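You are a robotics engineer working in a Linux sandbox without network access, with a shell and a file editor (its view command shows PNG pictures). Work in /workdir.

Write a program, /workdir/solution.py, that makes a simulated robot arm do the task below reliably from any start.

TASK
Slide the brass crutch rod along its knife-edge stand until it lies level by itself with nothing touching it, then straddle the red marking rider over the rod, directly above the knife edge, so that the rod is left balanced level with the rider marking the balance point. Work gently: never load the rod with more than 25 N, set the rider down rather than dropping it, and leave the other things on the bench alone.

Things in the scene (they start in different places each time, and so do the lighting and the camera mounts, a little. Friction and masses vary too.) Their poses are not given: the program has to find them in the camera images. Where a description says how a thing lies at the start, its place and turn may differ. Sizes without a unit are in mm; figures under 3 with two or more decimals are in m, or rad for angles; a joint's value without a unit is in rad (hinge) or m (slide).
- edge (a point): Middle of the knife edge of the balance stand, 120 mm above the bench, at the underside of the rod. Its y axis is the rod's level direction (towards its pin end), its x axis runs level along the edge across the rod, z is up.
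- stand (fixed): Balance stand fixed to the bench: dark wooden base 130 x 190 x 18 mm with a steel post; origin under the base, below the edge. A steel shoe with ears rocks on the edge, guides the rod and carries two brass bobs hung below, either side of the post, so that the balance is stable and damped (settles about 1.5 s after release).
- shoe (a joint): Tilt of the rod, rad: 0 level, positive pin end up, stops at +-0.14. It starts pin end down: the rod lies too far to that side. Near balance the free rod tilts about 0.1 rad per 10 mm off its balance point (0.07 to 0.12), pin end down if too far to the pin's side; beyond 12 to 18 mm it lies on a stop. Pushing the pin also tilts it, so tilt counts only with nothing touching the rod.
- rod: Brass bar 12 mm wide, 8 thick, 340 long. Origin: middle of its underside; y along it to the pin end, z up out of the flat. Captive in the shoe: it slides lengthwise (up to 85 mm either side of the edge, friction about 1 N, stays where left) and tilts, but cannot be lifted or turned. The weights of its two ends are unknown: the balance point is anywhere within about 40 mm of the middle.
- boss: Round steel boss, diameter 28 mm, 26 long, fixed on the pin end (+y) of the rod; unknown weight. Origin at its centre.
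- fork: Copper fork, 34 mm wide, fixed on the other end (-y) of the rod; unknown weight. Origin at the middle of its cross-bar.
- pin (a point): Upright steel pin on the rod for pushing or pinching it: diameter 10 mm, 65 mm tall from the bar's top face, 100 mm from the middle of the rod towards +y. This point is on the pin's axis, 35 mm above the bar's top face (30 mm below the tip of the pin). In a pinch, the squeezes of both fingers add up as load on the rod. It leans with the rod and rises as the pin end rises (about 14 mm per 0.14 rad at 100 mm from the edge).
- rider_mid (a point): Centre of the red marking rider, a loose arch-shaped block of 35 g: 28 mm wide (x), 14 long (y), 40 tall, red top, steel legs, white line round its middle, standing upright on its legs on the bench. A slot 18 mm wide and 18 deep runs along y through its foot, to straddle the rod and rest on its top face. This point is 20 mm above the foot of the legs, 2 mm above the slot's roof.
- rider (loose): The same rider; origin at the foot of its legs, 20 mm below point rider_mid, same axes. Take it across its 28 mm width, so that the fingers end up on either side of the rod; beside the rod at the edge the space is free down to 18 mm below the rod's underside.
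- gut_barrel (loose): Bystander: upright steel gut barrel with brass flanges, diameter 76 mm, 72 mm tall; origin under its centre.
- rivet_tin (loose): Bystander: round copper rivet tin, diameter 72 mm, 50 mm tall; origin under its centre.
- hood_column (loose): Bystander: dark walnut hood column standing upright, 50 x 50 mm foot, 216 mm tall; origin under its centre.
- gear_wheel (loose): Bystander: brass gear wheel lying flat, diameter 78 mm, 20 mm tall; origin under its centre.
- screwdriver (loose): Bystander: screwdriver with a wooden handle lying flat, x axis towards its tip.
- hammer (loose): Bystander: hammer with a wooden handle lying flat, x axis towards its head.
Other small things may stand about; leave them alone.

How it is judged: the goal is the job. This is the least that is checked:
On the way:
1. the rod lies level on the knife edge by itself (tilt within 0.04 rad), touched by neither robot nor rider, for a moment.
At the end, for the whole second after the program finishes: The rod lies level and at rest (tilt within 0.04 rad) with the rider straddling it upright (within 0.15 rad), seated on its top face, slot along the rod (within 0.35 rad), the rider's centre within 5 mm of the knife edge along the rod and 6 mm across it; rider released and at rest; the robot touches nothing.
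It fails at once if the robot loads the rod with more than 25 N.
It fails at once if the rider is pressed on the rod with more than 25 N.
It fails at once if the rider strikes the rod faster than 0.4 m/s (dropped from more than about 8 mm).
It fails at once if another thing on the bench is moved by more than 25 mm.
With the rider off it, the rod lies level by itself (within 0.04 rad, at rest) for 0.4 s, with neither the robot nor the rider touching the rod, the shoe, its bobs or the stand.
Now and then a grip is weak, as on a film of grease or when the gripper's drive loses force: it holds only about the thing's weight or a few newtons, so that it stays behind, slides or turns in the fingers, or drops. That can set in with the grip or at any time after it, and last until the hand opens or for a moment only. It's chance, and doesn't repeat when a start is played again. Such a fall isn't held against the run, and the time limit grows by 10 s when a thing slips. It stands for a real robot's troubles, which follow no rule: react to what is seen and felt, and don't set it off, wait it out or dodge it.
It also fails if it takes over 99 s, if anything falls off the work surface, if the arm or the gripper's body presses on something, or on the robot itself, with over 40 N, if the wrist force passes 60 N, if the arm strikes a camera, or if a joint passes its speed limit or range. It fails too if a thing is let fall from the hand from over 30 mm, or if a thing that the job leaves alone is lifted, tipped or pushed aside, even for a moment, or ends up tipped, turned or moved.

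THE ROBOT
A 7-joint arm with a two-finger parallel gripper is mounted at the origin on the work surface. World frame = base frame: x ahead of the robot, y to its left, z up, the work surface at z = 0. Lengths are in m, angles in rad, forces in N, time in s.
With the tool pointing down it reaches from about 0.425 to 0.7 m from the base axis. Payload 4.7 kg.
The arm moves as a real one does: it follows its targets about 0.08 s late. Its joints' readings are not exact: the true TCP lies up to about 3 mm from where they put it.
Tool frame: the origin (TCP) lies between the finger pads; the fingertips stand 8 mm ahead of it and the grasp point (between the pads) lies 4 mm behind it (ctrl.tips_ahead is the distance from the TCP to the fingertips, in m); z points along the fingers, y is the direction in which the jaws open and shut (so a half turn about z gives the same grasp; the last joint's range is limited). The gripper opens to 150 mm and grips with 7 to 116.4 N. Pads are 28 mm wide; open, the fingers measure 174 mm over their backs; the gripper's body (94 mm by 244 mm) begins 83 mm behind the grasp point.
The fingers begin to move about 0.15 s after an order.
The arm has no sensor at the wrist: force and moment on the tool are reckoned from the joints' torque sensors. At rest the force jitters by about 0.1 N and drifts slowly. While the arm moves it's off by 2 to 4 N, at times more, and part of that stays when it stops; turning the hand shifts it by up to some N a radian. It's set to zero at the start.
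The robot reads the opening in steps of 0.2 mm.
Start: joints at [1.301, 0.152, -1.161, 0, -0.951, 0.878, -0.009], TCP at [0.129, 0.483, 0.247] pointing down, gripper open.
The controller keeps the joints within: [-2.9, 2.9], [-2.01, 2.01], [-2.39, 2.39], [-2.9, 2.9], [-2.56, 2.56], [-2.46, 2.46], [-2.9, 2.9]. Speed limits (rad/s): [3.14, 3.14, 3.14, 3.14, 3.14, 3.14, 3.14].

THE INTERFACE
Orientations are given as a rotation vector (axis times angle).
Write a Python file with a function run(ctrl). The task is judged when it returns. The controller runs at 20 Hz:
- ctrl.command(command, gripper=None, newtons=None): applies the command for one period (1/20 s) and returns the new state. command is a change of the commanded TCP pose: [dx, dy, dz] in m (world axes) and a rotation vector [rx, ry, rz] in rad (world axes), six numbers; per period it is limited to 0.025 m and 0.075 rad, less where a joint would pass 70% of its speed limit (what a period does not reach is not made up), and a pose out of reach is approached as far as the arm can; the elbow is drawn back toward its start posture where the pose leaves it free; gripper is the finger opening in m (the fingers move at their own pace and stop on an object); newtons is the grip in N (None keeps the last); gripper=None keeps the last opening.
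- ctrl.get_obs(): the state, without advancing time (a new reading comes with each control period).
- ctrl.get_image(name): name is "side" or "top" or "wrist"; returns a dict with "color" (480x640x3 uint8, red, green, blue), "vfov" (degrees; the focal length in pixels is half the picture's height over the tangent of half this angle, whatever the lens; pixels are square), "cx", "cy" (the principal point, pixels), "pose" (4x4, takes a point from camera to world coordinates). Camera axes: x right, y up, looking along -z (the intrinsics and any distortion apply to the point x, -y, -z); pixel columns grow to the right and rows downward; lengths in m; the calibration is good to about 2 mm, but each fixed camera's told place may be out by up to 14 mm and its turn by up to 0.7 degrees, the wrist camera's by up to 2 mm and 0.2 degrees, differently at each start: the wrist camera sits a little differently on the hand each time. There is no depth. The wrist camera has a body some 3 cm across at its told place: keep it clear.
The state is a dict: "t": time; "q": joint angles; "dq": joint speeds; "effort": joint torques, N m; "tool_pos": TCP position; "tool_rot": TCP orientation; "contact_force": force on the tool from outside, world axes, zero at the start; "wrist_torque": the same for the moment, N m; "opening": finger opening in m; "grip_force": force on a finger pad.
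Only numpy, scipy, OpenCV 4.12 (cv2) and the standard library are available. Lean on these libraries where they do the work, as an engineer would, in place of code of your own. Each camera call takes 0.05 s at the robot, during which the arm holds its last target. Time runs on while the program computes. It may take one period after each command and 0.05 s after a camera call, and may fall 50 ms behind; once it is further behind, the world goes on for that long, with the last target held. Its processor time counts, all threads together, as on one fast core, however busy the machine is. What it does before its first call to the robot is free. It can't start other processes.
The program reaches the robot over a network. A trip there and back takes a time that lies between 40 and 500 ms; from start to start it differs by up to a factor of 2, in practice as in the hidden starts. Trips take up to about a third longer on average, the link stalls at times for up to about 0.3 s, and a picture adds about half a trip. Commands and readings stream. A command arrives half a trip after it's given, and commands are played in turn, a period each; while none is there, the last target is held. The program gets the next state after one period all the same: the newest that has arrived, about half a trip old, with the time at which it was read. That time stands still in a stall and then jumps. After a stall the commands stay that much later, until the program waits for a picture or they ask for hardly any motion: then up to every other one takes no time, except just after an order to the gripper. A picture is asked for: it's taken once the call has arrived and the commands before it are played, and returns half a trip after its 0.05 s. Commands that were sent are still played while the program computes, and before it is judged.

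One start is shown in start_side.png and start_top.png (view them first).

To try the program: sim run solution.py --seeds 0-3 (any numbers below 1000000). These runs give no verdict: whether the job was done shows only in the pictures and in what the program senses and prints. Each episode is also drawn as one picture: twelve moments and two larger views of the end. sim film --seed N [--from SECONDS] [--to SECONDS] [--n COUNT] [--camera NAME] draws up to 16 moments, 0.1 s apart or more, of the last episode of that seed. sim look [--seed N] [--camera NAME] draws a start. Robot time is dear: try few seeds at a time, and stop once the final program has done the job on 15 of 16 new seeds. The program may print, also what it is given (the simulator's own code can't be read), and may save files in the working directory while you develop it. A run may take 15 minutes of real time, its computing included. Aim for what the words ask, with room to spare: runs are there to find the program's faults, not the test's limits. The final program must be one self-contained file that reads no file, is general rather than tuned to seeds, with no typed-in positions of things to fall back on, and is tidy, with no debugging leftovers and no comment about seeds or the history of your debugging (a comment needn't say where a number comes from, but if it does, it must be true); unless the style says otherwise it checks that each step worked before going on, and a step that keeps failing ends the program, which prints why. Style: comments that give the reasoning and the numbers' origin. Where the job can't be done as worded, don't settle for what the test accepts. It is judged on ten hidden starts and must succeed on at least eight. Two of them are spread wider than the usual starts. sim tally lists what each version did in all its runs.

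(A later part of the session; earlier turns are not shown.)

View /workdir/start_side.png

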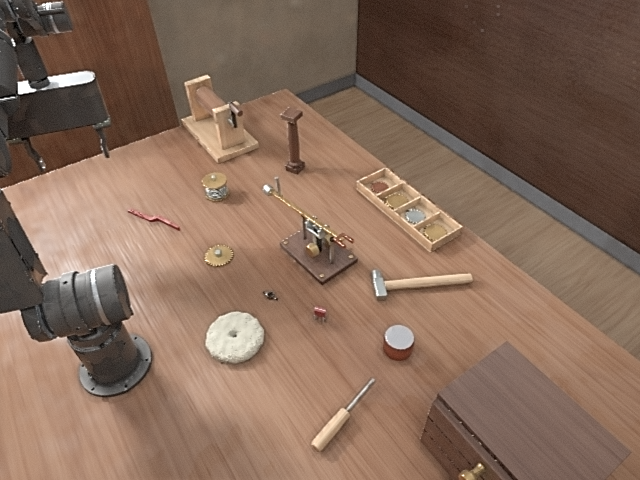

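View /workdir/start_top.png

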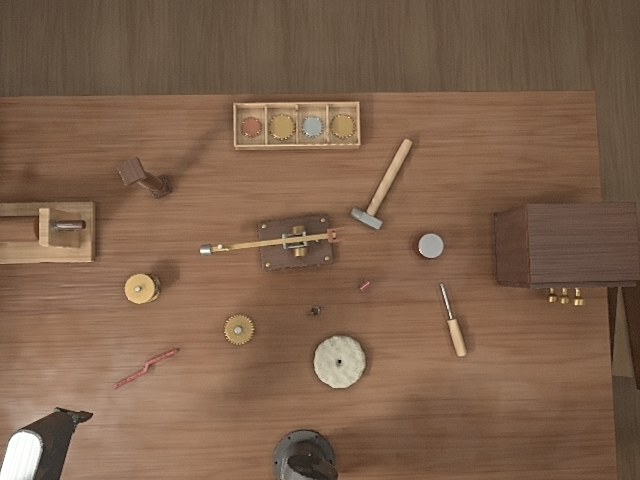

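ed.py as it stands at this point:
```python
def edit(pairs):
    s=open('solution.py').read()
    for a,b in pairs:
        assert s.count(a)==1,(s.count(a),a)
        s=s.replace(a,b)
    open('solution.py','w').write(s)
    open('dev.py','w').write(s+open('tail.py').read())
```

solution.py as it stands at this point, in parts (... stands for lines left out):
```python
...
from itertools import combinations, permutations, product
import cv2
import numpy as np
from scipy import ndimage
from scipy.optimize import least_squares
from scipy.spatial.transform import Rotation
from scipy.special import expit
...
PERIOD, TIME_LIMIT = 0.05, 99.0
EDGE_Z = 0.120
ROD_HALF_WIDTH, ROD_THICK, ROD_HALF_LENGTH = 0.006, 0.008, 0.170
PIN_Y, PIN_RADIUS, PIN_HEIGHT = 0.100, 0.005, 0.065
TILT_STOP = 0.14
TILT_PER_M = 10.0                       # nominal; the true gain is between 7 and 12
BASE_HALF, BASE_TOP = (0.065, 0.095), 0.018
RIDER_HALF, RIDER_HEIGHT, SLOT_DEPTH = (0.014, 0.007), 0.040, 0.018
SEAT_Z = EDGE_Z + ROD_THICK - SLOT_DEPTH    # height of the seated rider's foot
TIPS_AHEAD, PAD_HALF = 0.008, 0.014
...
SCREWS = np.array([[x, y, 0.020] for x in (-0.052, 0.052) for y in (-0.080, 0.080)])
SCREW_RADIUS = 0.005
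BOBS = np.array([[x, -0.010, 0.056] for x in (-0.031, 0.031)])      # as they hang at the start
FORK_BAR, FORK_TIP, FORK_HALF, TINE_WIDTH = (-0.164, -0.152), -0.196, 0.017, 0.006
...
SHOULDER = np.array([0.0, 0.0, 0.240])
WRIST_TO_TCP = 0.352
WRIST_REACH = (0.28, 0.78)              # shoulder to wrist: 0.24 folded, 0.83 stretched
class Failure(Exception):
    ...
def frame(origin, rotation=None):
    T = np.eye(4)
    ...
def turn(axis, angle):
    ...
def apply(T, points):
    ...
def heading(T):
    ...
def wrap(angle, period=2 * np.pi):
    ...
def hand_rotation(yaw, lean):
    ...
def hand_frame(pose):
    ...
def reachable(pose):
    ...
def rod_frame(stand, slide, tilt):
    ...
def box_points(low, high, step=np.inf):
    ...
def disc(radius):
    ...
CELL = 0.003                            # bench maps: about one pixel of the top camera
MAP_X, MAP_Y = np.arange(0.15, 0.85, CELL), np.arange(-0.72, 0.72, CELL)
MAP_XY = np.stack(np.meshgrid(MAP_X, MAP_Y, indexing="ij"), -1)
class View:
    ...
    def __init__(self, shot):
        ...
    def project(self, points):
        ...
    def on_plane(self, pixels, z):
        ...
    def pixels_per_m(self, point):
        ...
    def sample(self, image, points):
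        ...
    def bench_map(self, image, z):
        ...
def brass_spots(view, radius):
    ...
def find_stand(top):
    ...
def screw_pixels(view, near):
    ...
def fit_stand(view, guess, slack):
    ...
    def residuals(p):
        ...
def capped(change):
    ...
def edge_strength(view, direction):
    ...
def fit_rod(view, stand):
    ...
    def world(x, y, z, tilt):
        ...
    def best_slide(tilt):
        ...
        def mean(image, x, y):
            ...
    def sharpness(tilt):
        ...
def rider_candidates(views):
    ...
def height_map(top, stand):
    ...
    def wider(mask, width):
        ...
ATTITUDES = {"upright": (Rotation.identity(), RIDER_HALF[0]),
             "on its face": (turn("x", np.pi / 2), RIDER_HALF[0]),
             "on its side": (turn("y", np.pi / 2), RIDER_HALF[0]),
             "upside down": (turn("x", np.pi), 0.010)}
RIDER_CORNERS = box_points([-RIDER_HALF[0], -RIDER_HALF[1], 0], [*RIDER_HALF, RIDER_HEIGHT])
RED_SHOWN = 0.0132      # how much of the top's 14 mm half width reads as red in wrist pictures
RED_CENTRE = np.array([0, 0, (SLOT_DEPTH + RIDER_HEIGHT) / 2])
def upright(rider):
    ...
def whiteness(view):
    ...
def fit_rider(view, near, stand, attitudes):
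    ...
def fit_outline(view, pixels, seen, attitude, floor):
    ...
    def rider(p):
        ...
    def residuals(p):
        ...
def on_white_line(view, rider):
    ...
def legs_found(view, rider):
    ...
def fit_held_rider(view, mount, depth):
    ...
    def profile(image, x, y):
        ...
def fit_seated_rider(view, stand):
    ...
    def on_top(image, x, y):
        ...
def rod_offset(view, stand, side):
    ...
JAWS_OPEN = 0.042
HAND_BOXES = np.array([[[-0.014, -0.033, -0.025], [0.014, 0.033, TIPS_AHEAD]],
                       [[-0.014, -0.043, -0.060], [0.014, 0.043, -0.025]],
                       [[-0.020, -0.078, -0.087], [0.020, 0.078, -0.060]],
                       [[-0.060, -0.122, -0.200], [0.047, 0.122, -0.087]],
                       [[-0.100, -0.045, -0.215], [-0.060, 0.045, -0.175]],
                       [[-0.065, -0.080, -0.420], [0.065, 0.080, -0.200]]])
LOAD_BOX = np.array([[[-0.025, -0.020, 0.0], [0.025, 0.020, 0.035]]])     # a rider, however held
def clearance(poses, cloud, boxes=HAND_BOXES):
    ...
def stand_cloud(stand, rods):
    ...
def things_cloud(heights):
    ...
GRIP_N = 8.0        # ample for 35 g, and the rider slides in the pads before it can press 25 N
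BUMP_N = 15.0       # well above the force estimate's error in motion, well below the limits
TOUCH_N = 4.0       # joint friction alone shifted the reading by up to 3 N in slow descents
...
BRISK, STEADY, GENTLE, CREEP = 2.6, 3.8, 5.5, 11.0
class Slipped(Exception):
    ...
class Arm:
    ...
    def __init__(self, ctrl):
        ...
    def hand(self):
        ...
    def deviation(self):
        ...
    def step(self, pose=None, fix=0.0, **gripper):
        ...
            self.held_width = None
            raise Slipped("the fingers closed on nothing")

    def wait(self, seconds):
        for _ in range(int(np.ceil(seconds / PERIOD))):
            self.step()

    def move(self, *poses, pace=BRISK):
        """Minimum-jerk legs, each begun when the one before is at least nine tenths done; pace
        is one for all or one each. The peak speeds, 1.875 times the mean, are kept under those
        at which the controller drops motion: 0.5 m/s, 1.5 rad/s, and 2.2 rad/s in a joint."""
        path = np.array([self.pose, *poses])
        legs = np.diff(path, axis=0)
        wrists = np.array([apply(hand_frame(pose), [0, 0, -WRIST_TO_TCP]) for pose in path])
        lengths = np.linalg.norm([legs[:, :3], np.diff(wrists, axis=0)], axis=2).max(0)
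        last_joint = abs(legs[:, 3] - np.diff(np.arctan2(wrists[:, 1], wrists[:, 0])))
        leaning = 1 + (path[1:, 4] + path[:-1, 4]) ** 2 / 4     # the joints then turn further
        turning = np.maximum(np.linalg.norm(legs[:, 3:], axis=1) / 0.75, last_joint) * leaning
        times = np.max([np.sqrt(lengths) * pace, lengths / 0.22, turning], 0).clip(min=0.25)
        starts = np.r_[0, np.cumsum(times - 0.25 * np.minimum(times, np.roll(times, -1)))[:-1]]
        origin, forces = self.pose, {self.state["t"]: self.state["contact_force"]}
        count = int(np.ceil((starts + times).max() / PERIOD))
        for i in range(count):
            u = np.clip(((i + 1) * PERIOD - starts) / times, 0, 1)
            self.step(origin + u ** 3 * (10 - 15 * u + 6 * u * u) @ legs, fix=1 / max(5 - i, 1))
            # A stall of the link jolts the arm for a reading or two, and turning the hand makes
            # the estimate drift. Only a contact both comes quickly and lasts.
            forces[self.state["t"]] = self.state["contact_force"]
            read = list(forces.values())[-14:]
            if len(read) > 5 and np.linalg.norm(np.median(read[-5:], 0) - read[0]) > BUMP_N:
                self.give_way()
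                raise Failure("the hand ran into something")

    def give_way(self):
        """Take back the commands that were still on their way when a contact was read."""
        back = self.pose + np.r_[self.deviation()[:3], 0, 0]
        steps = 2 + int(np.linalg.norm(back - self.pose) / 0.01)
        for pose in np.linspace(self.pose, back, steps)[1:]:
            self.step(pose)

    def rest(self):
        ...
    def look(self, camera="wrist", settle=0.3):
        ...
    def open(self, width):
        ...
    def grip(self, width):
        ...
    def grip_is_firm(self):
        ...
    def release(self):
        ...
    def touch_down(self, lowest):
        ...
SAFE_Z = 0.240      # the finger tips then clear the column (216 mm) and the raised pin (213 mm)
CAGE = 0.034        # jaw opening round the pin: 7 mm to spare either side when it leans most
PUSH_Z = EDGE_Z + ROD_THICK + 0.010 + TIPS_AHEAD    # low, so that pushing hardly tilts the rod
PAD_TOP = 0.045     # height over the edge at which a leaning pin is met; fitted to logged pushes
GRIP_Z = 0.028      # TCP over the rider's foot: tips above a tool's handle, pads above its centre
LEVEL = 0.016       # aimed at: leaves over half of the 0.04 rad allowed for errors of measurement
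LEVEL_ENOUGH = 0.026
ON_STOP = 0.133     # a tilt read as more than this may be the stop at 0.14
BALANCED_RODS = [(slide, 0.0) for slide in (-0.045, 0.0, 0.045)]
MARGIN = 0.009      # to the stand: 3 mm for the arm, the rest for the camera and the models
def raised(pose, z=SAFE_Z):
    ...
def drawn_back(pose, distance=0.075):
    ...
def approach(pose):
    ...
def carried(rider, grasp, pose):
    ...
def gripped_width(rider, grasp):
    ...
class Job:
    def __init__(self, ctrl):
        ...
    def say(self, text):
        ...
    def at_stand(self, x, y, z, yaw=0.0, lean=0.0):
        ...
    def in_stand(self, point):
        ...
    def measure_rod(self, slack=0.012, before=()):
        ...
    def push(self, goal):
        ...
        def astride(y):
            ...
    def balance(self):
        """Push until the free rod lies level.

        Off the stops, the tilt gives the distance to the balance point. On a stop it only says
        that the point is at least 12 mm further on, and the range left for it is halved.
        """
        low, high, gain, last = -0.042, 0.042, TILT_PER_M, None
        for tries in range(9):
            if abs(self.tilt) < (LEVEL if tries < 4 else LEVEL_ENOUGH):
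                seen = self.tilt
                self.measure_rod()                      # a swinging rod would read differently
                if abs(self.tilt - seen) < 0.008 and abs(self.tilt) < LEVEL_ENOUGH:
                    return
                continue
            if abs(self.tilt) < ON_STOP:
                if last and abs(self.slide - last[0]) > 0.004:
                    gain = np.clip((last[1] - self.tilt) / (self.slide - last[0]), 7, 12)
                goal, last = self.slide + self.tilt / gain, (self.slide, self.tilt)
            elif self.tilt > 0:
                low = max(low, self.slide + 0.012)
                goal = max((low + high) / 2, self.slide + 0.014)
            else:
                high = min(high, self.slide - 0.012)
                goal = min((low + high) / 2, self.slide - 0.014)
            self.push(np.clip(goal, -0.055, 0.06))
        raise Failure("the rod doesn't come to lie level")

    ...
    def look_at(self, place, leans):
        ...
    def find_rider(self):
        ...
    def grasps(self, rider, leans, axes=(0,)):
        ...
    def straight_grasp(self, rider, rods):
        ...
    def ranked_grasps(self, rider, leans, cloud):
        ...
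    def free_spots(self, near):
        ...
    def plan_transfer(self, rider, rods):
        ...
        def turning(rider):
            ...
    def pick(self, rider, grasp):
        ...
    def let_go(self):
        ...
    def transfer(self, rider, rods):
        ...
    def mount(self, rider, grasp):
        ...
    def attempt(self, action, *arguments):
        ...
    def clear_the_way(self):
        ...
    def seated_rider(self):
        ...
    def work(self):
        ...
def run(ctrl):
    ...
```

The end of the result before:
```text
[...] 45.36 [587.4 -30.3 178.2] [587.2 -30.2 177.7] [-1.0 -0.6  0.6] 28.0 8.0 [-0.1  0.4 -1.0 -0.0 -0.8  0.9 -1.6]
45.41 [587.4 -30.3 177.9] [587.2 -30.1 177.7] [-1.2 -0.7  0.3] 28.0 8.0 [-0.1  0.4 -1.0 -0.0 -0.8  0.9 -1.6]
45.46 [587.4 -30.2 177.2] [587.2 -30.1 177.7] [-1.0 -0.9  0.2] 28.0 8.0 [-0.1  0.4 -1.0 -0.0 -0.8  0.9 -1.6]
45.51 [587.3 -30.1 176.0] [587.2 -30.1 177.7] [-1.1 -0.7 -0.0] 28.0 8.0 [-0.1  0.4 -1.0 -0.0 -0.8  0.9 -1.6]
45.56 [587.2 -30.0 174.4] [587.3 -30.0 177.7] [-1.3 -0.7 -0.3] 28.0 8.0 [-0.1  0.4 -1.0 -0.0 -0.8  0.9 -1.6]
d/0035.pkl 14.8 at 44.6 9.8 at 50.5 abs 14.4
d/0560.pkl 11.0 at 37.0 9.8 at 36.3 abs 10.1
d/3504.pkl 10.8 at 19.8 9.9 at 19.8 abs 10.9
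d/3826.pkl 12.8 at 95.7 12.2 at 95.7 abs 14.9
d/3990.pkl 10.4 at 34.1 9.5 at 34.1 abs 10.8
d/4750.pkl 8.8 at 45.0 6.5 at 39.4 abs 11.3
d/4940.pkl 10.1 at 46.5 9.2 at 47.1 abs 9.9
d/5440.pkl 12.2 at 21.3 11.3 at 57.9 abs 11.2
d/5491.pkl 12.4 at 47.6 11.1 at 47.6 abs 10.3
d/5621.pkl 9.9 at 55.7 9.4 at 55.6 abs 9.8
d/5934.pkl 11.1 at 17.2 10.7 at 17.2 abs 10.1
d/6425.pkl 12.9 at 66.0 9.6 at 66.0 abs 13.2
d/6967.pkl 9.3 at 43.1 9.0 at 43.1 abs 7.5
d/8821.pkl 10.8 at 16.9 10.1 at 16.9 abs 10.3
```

```bash
cd /workdir && python3 - <<'E'
from ed import edit
s=open('solution.py').read()
a=s.index('    def move(self, *poses, pace=BRISK):'); b=s.index('    def give_way(self):')
print(s[a:b])
edit([('''    def move(self, *poses, pace=BRISK):
        """Minimum-jerk legs, each begun when the one before is at least nine tenths done; pace
        is one for all or one each. The peak speeds, 1.875 times the mean, are kept under those
        at which the controller drops motion: 0.5 m/s, 1.5 rad/s, and 2.2 rad/s in a joint."""
''','''    def move(self, *poses, pace=BRISK):
        """Go through poses; pace is one for all or one each. The force estimate is poor in
        quick moves, so a contact is believed only if it comes again in a slow second try."""
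        left = self.follow(poses, pace)
        if left:
            print("the hand may have touched something: going on slowly")
            self.rest()
            if self.follow(left, max(GENTLE, np.max(pace))):
                raise Failure("the hand keeps running into something")

    def follow(self, poses, pace):
        """Minimum-jerk legs, each begun when the one before is at least nine tenths done.
        Returns the poses that were not reached because a contact was felt.

        The peak speeds, 1.875 times the mean, are kept under those at which the controller
        drops motion: 0.5 m/s, 1.5 rad/s, and 2.2 rad/s in a joint.
        """
'''),
('''            read = list(forces.values())[-14:]
            if len(read) > 5 and np.linalg.norm(np.median(read[-5:], 0) - read[0]) > BUMP_N:
                self.give_way()
                raise Failure("the hand ran into something")
''','''            read = list(forces.values())[-16:]
            if np.linalg.norm(np.median(read[-5:], 0) - np.median(read[:5], 0)) > BUMP_N:
                self.give_way()
                return poses[np.searchsorted(starts[1:], i * PERIOD - self.trip):]
        return ()
'''),
('''            if abs(self.tilt) < ON_STOP:
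                if last and''','''            # A steep tilt that points outside the range left for the point is a stop as well.
            possible = low - 0.006 < self.slide + self.tilt / gain < high + 0.006
            if abs(self.tilt) < (ON_STOP if possible else 0.12):
                if last and'''),
('''        for tries in range(9):
            if abs(self.tilt) < (LEVEL if tries < 4 else LEVEL_ENOUGH):
''','''        for _ in range(9):
            # The rider takes some 22 s, and as much again if it slips; that much time is kept.
            hurried = self.arm.state["t"] > TIME_LIMIT - 2 * 22 - 8     # a push takes 8 s
            if abs(self.tilt) < (LEVEL_ENOUGH if hurried else LEVEL):
''')])
E
cat > bump.py <<'E'


_follow = Arm.follow
_n = [0]
def _f(self, poses, pace):
    # harness: fake a contact in the middle of selected moves
    _n[0] += 1
    ctrl = self.ctrl
    if _n[0] % 4 == 1 and not getattr(self, 'just', 0):
        self.just = 1
        class C:
            k = 0
            def command(s, c, **kw):
                o = dict(ctrl.command(c, **kw)); s.k += 1
                if 16 < s.k < 24: o['contact_force'] = o['contact_force'] + [25, 0, 0]
                return o
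        self.ctrl = C()
    else:
        self.just = 0
    try:
        r = _follow(self, poses, pace)
        if r: print('move', _n[0], 'of', len(poses), 'left', len(r), round(self.state['t'],1))
        return r
    finally: self.ctrl = ctrl
Arm.follow = _f
E
cat dev.py bump.py > f.py; sim run f.py --seeds 106
```

```text
    def move(self, *poses, pace=BRISK):
        """Minimum-jerk legs, each begun when the one before is at least nine tenths done; pace
        is one for all or one each. The peak speeds, 1.875 times the mean, are kept under those
        at which the controller drops motion: 0.5 m/s, 1.5 rad/s, and 2.2 rad/s in a joint."""
        path = np.array([self.pose, *poses])
        legs = np.diff(path, axis=0)
        wrists = np.array([apply(hand_frame(pose), [0, 0, -WRIST_TO_TCP]) for pose in path])
        lengths = np.linalg.norm([legs[:, :3], np.diff(wrists, axis=0)], axis=2).max(0)
        last_joint = abs(legs[:, 3] - np.diff(np.arctan2(wrists[:, 1], wrists[:, 0])))
        leaning = 1 + (path[1:, 4] + path[:-1, 4]) ** 2 / 4     # the joints then turn further
        turning = np.maximum(np.linalg.norm(legs[:, 3:], axis=1) / 0.75, last_joint) * leaning
        times = np.max([np.sqrt(lengths) * pace, lengths / 0.22, turning], 0).clip(min=0.25)
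        starts = np.r_[0, np.cumsum(times - 0.25 * np.minimum(times, np.roll(times, -1)))[:-1]]
        origin, forces = self.pose, {self.state["t"]: self.state["contact_force"]}
        count = int(np.ceil((starts + times).max() / PERIOD))
        for i in range(count):
            u = np.clip(((i + 1) * PERIOD - starts) / times, 0, 1)
            self.step(origin + u ** 3 * (10 - 15 * u + 6 * u * u) @ legs, fix=1 / max(5 - i, 1))
            # A stall of the link jolts the arm for a reading or two, and turning the hand makes
            # the estimate drift. Only a contact both comes quickly and lasts.
            forces[self.state["t"]] = self.state["contact_force"]
            read = list(forces.values())[-14:]
            if len(read) > 5 and np.linalg.norm(np.median(read[-5:], 0) - read[0]) > BUMP_N:
                self.give_way()
                raise Failure("the hand ran into something")


seed 106: ran (52.54 s, 0.75 s of it while the program computed)
  peaks (forces smoothed over 0.04 s; joint_speed as a share of its limit): {'wrist_N': 18.06, 'joint_speed': 0.51}
  printed:
    move 1 of 1 left 1 2.0
    the hand may have touched something: going on slowly
    [  8.1 s] rod at +78.0 mm, tilt -0.138 rad
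    move 5 of 1 left 1 12.2
    the hand may have touched something: going on slowly
    [ 19.6 s] rod at -0.9 mm, tilt +0.041 rad
    move 9 of 1 left 1 22.7
    the hand may have touched something: going on slowly
    [ 28.9 s] rod at +3.6 mm, tilt -0.002 rad
    [ 29.8 s] rod at +3.6 mm, tilt -0.002 rad
    move 17 of 1 left 1 35.6
    the hand may have touched something: going on slowly
    [ 41.1 s] rider at [-0.3 -1. ] mm in the hand, slid 0.0 mm
    move 21 of 1 left 1 43.2
    the hand may have touched something: going on slowly
    [ 46.3 s] set down +0.6 mm from the expected height
    [ 51.0 s] rod at +3.6 mm, tilt -0.002 rad
    [ 51.0 s] rider +0.4 mm along and +0.2 mm across the rod, turned +0.00 rad
    [ 51.0 s] done: the rod lies level with the rider above the edge
    tag 6117 min grip 6.685640215873718
seed 106 drawn, picture: /workdir/pics/film_32_106.png
1 run
```

```bash
cd /workdir && awk 'length>100' solution.py; sim run solution.py --seeds 200-203
```

```text
seed 200: ran (47.93 s, 0.77 s of it while the program computed)
  peaks (forces smoothed over 0.04 s; joint_speed as a share of its limit): {'wrist_N': 10.86, 'joint_speed': 0.43}
  printed:
    [  3.9 s] rod at +68.4 mm, tilt -0.144 rad
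    [ 17.2 s] rod at -0.0 mm, tilt +0.065 rad
    [ 24.6 s] rod at +8.1 mm, tilt -0.015 rad
    [ 25.8 s] rod at +8.1 mm, tilt -0.017 rad
    [ 37.7 s] rider at [-1.6 -0.7] mm in the hand, slid 0.0 mm
    [ 41.6 s] set down -0.5 mm from the expected height
    [ 46.5 s] rod at +8.1 mm, tilt -0.016 rad
    [ 46.5 s] rider +0.2 mm along and +1.9 mm across the rod, turned +0.00 rad
    [ 46.5 s] done: the rod lies level with the rider above the edge
seed 201: ran (60.33 s, 0.92 s of it while the program computed)
  peaks (forces smoothed over 0.04 s; joint_speed as a share of its limit): {'wrist_N': 7.82, 'joint_speed': 0.43}
  printed:
    [  3.7 s] rod at +72.0 mm, tilt -0.144 rad
    [ 14.3 s] rod at -5.4 mm, tilt -0.080 rad
    [ 22.4 s] rod at -12.0 mm, tilt -0.018 rad
    [ 30.2 s] rod at -15.9 mm, tilt +0.018 rad
    [ 37.9 s] rod at -13.5 mm, tilt -0.005 rad
    [ 38.8 s] rod at -12.9 mm, tilt -0.006 rad
    [ 50.5 s] rider at [-0.5 -0.1] mm in the hand, slid 0.0 mm
    [ 54.4 s] set down -0.5 mm from the expected height
    [ 58.9 s] rod at -13.2 mm, tilt -0.007 rad
    [ 58.9 s] rider +0.4 mm along and +0.7 mm across the rod, turned +0.00 rad
    [ 58.9 s] done: the rod lies level with the rider above the edge
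seed 202: ran (55.01 s, 0.82 s of it while the program computed)
  peaks (forces smoothed over 0.04 s; joint_speed as a share of its limit): {'wrist_N': 9.29, 'joint_speed': 0.66}
  printed:
    [  4.0 s] rod at +60.9 mm, tilt -0.139 rad
    [  6.9 s] moving the rider to a free place
    [ 33.3 s] rod at -4.2 mm, tilt -0.008 rad
    [ 34.3 s] rod at -4.5 mm, tilt -0.009 rad
    [ 45.3 s] rider at [0.3 0.2] mm in the hand, slid 0.0 mm
    [ 49.1 s] set down -0.4 mm from the expected height
    [ 53.6 s] rod at -4.2 mm, tilt -0.009 rad
    [ 53.6 s] rider +0.4 mm along and +1.4 mm across the rod, turned +0.00 rad
    [ 53.6 s] done: the rod lies level with the rider above the edge
seed 203: ran (68.81 s, 0.9 s of it while the program computed)
  peaks (forces smoothed over 0.04 s; joint_speed as a share of its limit): {'wrist_N': 10.88, 'joint_speed': 0.63}
  printed:
    [  3.0 s] rod at +61.8 mm, tilt -0.141 rad
    [  5.2 s] moving the rider to a free place
    [ 31.0 s] rod at -2.4 mm, tilt +0.097 rad
    [ 38.4 s] rod at +10.5 mm, tilt -0.027 rad
    [ 45.8 s] rod at +7.5 mm, tilt +0.004 rad
    [ 46.7 s] rod at +7.5 mm, tilt +0.004 rad
    [ 54.4 s] the grip feels weak: taking hold again
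    [ 59.4 s] rider at [-1.5 -0.7] mm in the hand, slid 0.0 mm
    [ 63.0 s] set down -0.4 mm from the expected height
    [ 67.4 s] rod at +6.6 mm, tilt +0.004 rad
    [ 67.4 s] rider -1.0 mm along and +0.7 mm across the rod, turned +0.00 rad
    [ 67.4 s] done: the rod lies level with the rider above the edge
seed 200 drawn, picture: /workdir/pics/film_36_200.png
seed 201 drawn, picture: /workdir/pics/film_36_201.png
seed 202 drawn, picture: /workdir/pics/film_36_202.png
seed 203 drawn, picture: /workdir/pics/film_36_203.png
4 run
```

```bash
cd /workdir && sim run solution.py --seeds 204-207
```

```text
seed 204: ran (65.47 s, 0.97 s of it while the program computed)
  peaks (forces smoothed over 0.04 s; joint_speed as a share of its limit): {'wrist_N': 9.41, 'joint_speed': 0.57}
  printed:
    [  3.9 s] rod at +53.4 mm, tilt -0.136 rad
    [  6.1 s] moving the rider to a free place
    [ 29.3 s] rod at -6.0 mm, tilt -0.042 rad
    [ 36.4 s] rod at -6.0 mm, tilt -0.041 rad
    [ 43.8 s] rod at -9.3 mm, tilt -0.010 rad
    [ 44.8 s] rod at -9.6 mm, tilt -0.011 rad
    [ 55.3 s] rider at [-1.6  0.1] mm in the hand, slid 0.0 mm
    [ 59.2 s] set down -0.5 mm from the expected height
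    [ 64.0 s] rod at -9.6 mm, tilt -0.011 rad
    [ 64.0 s] rider +1.2 mm along and +1.2 mm across the rod, turned +0.00 rad
    [ 64.0 s] done: the rod lies level with the rider above the edge
seed 205: ran (44.87 s, 0.78 s of it while the program computed)
  peaks (forces smoothed over 0.04 s; joint_speed as a share of its limit): {'wrist_N': 15.03, 'joint_speed': 0.46}
  printed:
    [  3.2 s] rod at +64.5 mm, tilt -0.144 rad
    [ 12.9 s] rod at +0.3 mm, tilt +0.106 rad
    [ 21.4 s] rod at +10.8 mm, tilt +0.015 rad
    [ 22.2 s] rod at +10.5 mm, tilt +0.015 rad
    [ 35.1 s] rider at [-2.8  0.7] mm in the hand, slid 0.0 mm
    [ 38.7 s] set down -0.4 mm from the expected height
    [ 43.4 s] rod at +10.8 mm, tilt +0.015 rad
    [ 43.4 s] rider +0.6 mm along and -0.4 mm across the rod, turned +0.00 rad
    [ 43.4 s] done: the rod lies level with the rider above the edge
seed 206: ran (65.24 s, 0.97 s of it while the program computed)
  peaks (forces smoothed over 0.04 s; joint_speed as a share of its limit): {'wrist_N': 9.83, 'joint_speed': 0.49}
  printed:
    [  3.5 s] rod at +77.7 mm, tilt -0.144 rad
    [  5.9 s] moving the rider to a free place
    [ 28.3 s] rod at -0.6 mm, tilt +0.058 rad
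    [ 36.1 s] rod at +8.4 mm, tilt -0.039 rad
    [ 44.0 s] rod at +3.6 mm, tilt +0.011 rad
    [ 44.9 s] rod at +3.3 mm, tilt +0.012 rad
    [ 55.6 s] rider at [-1.5 -0.5] mm in the hand, slid 0.0 mm
    [ 59.4 s] set down -0.5 mm from the expected height
    [ 63.8 s] rod at +3.6 mm, tilt +0.012 rad
    [ 63.8 s] rider -1.0 mm along and +0.5 mm across the rod, turned +0.00 rad
    [ 63.8 s] done: the rod lies level with the rider above the edge
seed 207: ran (74.19 s, 1.14 s of it while the program computed)
  peaks (forces smoothed over 0.04 s; joint_speed as a share of its limit): {'wrist_N': 9.98, 'joint_speed': 0.49}
  printed:
    [  3.7 s] rod at +74.1 mm, tilt -0.138 rad
    [  5.9 s] moving the rider to a free place
    [ 30.6 s] rod at +3.6 mm, tilt +0.138 rad
    [ 38.5 s] rod at +28.2 mm, tilt -0.080 rad
    [ 45.6 s] rod at +24.3 mm, tilt -0.041 rad
    [ 52.8 s] rod at +20.4 mm, tilt -0.004 rad
    [ 53.7 s] rod at +20.4 mm, tilt -0.005 rad
    [ 64.5 s] rider at [0.3 0.8] mm in the hand, slid 0.0 mm
    [ 68.3 s] set down -0.5 mm from the expected height
    [ 72.7 s] rod at +20.7 mm, tilt -0.006 rad
    [ 72.7 s] rider +1.6 mm along and +1.7 mm across the rod, turned +0.00 rad
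    [ 72.7 s] done: the rod lies level with the rider above the edge
seed 204 drawn, picture: /workdir/pics/film_40_204.png
seed 205 drawn, picture: /workdir/pics/film_40_205.png
seed 206 drawn, picture: /workdir/pics/film_40_206.png
seed 207 drawn, picture: /workdir/pics/film_40_207.png
4 run
```

```bash
cd /workdir && sim run solution.py --seeds 208-211
```

```text
seed 208: ran (51.92 s, 0.82 s of it while the program computed)
  peaks (forces smoothed over 0.04 s; joint_speed as a share of its limit): {'wrist_N': 7.85, 'joint_speed': 0.41}
  printed:
    [  3.7 s] rod at +76.8 mm, tilt -0.142 rad
    [ 13.6 s] rod at -3.3 mm, tilt +0.065 rad
    [ 21.7 s] rod at +4.2 mm, tilt -0.021 rad
    [ 29.4 s] rod at +3.3 mm, tilt -0.014 rad
    [ 30.3 s] rod at +3.0 mm, tilt -0.014 rad
    [ 41.9 s] rider at [ 0.3 -1.3] mm in the hand, slid 0.0 mm
    [ 46.0 s] set down -0.5 mm from the expected height
    [ 50.5 s] rod at +3.3 mm, tilt -0.016 rad
    [ 50.5 s] rider +1.8 mm along and +0.5 mm across the rod, turned +0.00 rad
    [ 50.5 s] done: the rod lies level with the rider above the edge
seed 209: ran (59.5 s, 0.91 s of it while the program computed)
  peaks (forces smoothed over 0.04 s; joint_speed as a share of its limit): {'wrist_N': 11.23, 'joint_speed': 0.55}
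  printed:
    [  3.6 s] rod at +57.0 mm, tilt -0.145 rad
    [  6.1 s] moving the rider to a free place
    [ 28.9 s] rod at -1.5 mm, tilt +0.068 rad
    [ 37.1 s] rod at +5.4 mm, tilt -0.002 rad
    [ 38.1 s] rod at +5.4 mm, tilt -0.002 rad
    [ 49.2 s] rider at [0.3 0. ] mm in the hand, slid 0.0 mm
    [ 53.5 s] set down -0.4 mm from the expected height
    [ 58.0 s] rod at +5.1 mm, tilt -0.001 rad
    [ 58.0 s] rider +0.8 mm along and -0.6 mm across the rod, turned -0.00 rad
    [ 58.0 s] done: the rod lies level with the rider above the edge
seed 210: ran (61.88 s, 0.92 s of it while the program computed)
  peaks (forces smoothed over 0.04 s; joint_speed as a share of its limit): {'wrist_N': 10.84, 'joint_speed': 0.48}
  printed:
    [  4.0 s] rod at +53.1 mm, tilt -0.135 rad
    [  6.5 s] moving the rider to a free place
    [ 31.5 s] rod at -3.6 mm, tilt +0.023 rad
    [ 38.9 s] rod at -1.5 mm, tilt +0.003 rad
    [ 39.9 s] rod at -1.8 mm, tilt +0.004 rad
    [ 51.1 s] rider at [ 0.3 -2.1] mm in the hand, slid 0.0 mm
    [ 55.9 s] set down -4.0 mm from the expected height, without feeling the rod
    [ 60.4 s] rod at -1.8 mm, tilt +0.004 rad
    [ 60.4 s] rider +0.4 mm along and -0.3 mm across the rod, turned +0.00 rad
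    [ 60.4 s] done: the rod lies level with the rider above the edge
seed 211: ran (74.79 s, 1.26 s of it while the program computed)
  peaks (forces smoothed over 0.04 s; joint_speed as a share of its limit): {'wrist_N': 13.19, 'joint_speed': 0.48}
  printed:
    [  4.5 s] rod at +62.1 mm, tilt -0.139 rad
    [  7.4 s] moving the rider to a free place
    [ 28.8 s] rod at +0.3 mm, tilt +0.139 rad
    [ 37.0 s] rod at +27.3 mm, tilt -0.128 rad
    [ 45.3 s] rod at +12.9 mm, tilt +0.016 rad
    [ 52.7 s] rod at +16.8 mm, tilt -0.022 rad
    [ 53.6 s] rod at +17.1 mm, tilt -0.023 rad
    [ 64.9 s] rider at [-1.  -0.3] mm in the hand, slid 0.0 mm
    [ 68.8 s] set down -0.5 mm from the expected height
    [ 73.3 s] rod at +16.8 mm, tilt -0.023 rad
    [ 73.3 s] rider +1.0 mm along and +0.3 mm across the rod, turned +0.00 rad
    [ 73.3 s] done: the rod lies level with the rider above the edge
seed 208 drawn, picture: /workdir/pics/film_44_208.png
seed 209 drawn, picture: /workdir/pics/film_44_209.png
seed 210 drawn, picture: /workdir/pics/film_44_210.png
seed 211 drawn, picture: /workdir/pics/film_44_211.png
4 run
```

```bash
cd /workdir && sim run solution.py --seeds 212-215; sim tally | tail -5
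```

```text
seed 212: ran (52.43 s, 0.84 s of it while the program computed)
  peaks (forces smoothed over 0.04 s; joint_speed as a share of its limit): {'wrist_N': 9.47, 'joint_speed': 0.52}
  printed:
    [  4.0 s] rod at +57.3 mm, tilt -0.140 rad
    [ 12.8 s] rod at +2.4 mm, tilt +0.136 rad
    [ 21.0 s] rod at +27.3 mm, tilt -0.141 rad
    [ 28.5 s] rod at +15.3 mm, tilt -0.005 rad
    [ 29.4 s] rod at +15.0 mm, tilt -0.005 rad
    [ 42.3 s] rider at [-0.3  0.6] mm in the hand, slid 0.0 mm
    [ 46.2 s] set down -0.5 mm from the expected height
    [ 51.0 s] rod at +14.1 mm, tilt -0.006 rad
    [ 51.0 s] rider +0.6 mm along and -0.2 mm across the rod, turned +0.00 rad
    [ 51.0 s] done: the rod lies level with the rider above the edge
seed 213: ran (44.57 s, 0.76 s of it while the program computed)
  peaks (forces smoothed over 0.04 s; joint_speed as a share of its limit): {'wrist_N': 7.95, 'joint_speed': 0.47}
  printed:
    [  3.9 s] rod at +62.7 mm, tilt -0.140 rad
    [ 12.9 s] rod at +3.0 mm, tilt +0.141 rad
    [ 20.6 s] rod at +25.8 mm, tilt -0.002 rad
    [ 21.6 s] rod at +26.1 mm, tilt -0.003 rad
    [ 34.4 s] rider at [ 0.3 -1. ] mm in the hand, slid 0.0 mm
    [ 38.2 s] set down -0.5 mm from the expected height
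    [ 43.1 s] rod at +25.8 mm, tilt -0.003 rad
    [ 43.1 s] rider +0.2 mm along and +0.2 mm across the rod, turned +0.00 rad
    [ 43.1 s] done: the rod lies level with the rider above the edge
seed 214: ran (50.35 s, 0.82 s of it while the program computed)
  peaks (forces smoothed over 0.04 s; joint_speed as a share of its limit): {'wrist_N': 9.13, 'joint_speed': 0.48}
  printed:
    [  3.6 s] rod at +65.4 mm, tilt -0.138 rad
    [ 12.6 s] rod at +2.4 mm, tilt +0.141 rad
    [ 20.5 s] rod at +25.2 mm, tilt +0.066 rad
    [ 27.7 s] rod at +30.3 mm, tilt +0.012 rad
    [ 28.6 s] rod at +30.6 mm, tilt +0.011 rad
    [ 40.6 s] rider at [-0.9 -1. ] mm in the hand, slid 0.0 mm
    [ 44.5 s] set down -0.4 mm from the expected height
    [ 48.9 s] rod at +31.2 mm, tilt +0.009 rad
    [ 48.9 s] rider +1.0 mm along and +1.6 mm across the rod, turned +0.00 rad
    [ 48.9 s] done: the rod lies level with the rider above the edge
seed 215: ran (50.28 s, 0.8 s of it while the program computed)
  peaks (forces smoothed over 0.04 s; joint_speed as a share of its limit): {'wrist_N': 9.0, 'joint_speed': 0.47}
  printed:
    [  4.1 s] rod at +65.7 mm, tilt -0.139 rad
    [ 13.3 s] rod at -3.9 mm, tilt +0.017 rad
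    [ 20.2 s] rod at +1.5 mm, tilt -0.036 rad
    [ 27.6 s] rod at -1.5 mm, tilt -0.008 rad
    [ 28.5 s] rod at -1.8 mm, tilt -0.008 rad
    [ 40.7 s] rider at [-0.3 -0.7] mm in the hand, slid 0.0 mm
    [ 44.4 s] set down -0.4 mm from the expected height
    [ 48.8 s] rod at -1.5 mm, tilt -0.008 rad
    [ 48.8 s] rider -0.2 mm along and +0.6 mm across the rod, turned -0.00 rad
    [ 48.8 s] done: the rod lies level with the rider above the edge
seed 212 drawn, picture: /workdir/pics/film_48_212.png
seed 213 drawn, picture: /workdir/pics/film_48_213.png
seed 214 drawn, picture: /workdir/pics/film_48_214.png
seed 215 drawn, picture: /workdir/pics/film_48_215.png
4 run
version 14, dev.py: 3 runs, on seeds 16,31,41; peak wrist force 9 N, highest fall 0 mm, largest shift of a thing to be left alone 0 mm
version 15, solution.py: 8 runs, on seeds 100-107; peak wrist force 14 N, highest fall 0 mm, largest shift of a thing to be left alone 0 mm
version 16, dev.py: 1 runs, on seeds 105; peak wrist force 14 N, highest fall 0 mm, largest shift of a thing to be left alone 0 mm
version 17, f.py: 1 runs, on seeds 106; peak wrist force 18 N, highest fall 0 mm, largest shift of a thing to be left alone 0 mm
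version 18, solution.py as it stands: 16 runs, on seeds 200-215; peak wrist force 15 N, highest fall 0 mm, largest shift of a thing to be left alone 0 mm
```

```bash
cd /workdir && python3 - <<'E'
import cv2,glob,numpy as np
T=[]
for s in range(200,216):
    im=cv2.imread(glob.glob(f'pics/film_*_{s}.png')[0])[675:,:600]
    c=cv2.resize(im[70:320,100:560],None,fx=1,fy=1);cv2.putText(c,str(s),(5,20),0,.7,(0,255,255),2);T.append(c)
cv2.imwrite('m.png',np.vstack([np.hstack(T[i:i+4]) for i in range(0,16,4)]))
E
grep -n -i "seed\|debug" solution.py; wc -l solution.py
```

View /workdir/m.png

```text
1171 solution.py
```

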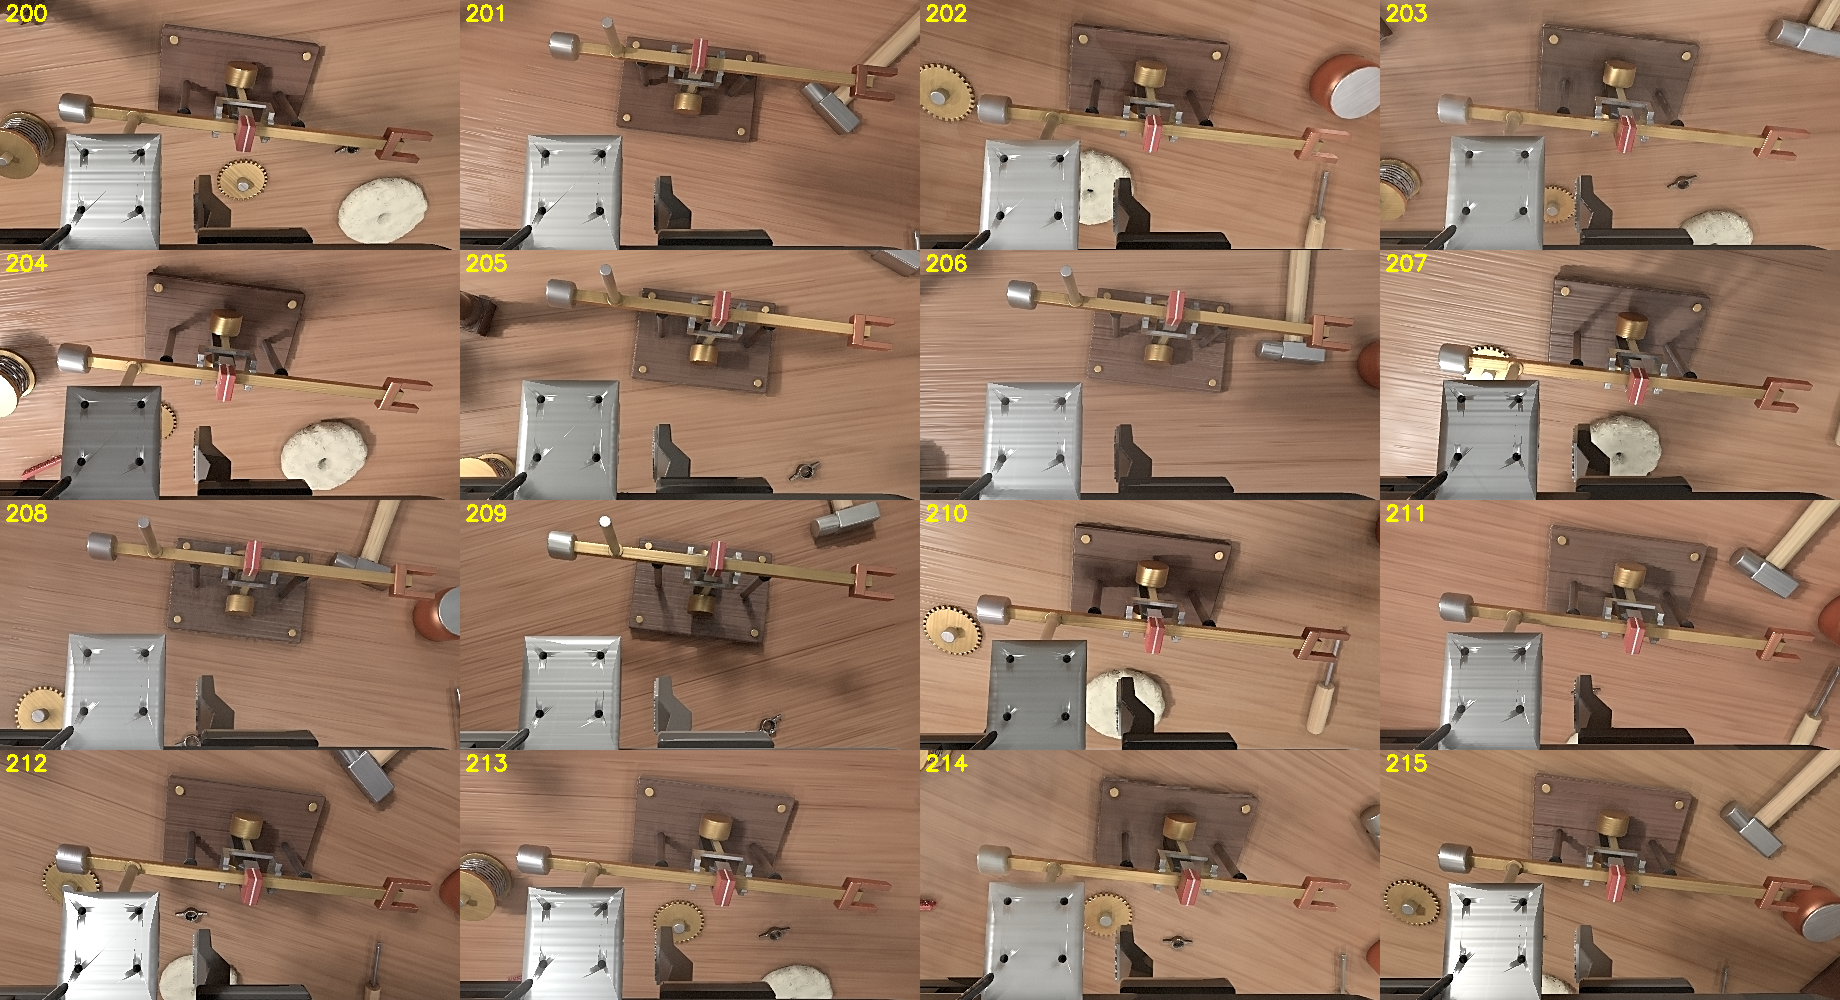

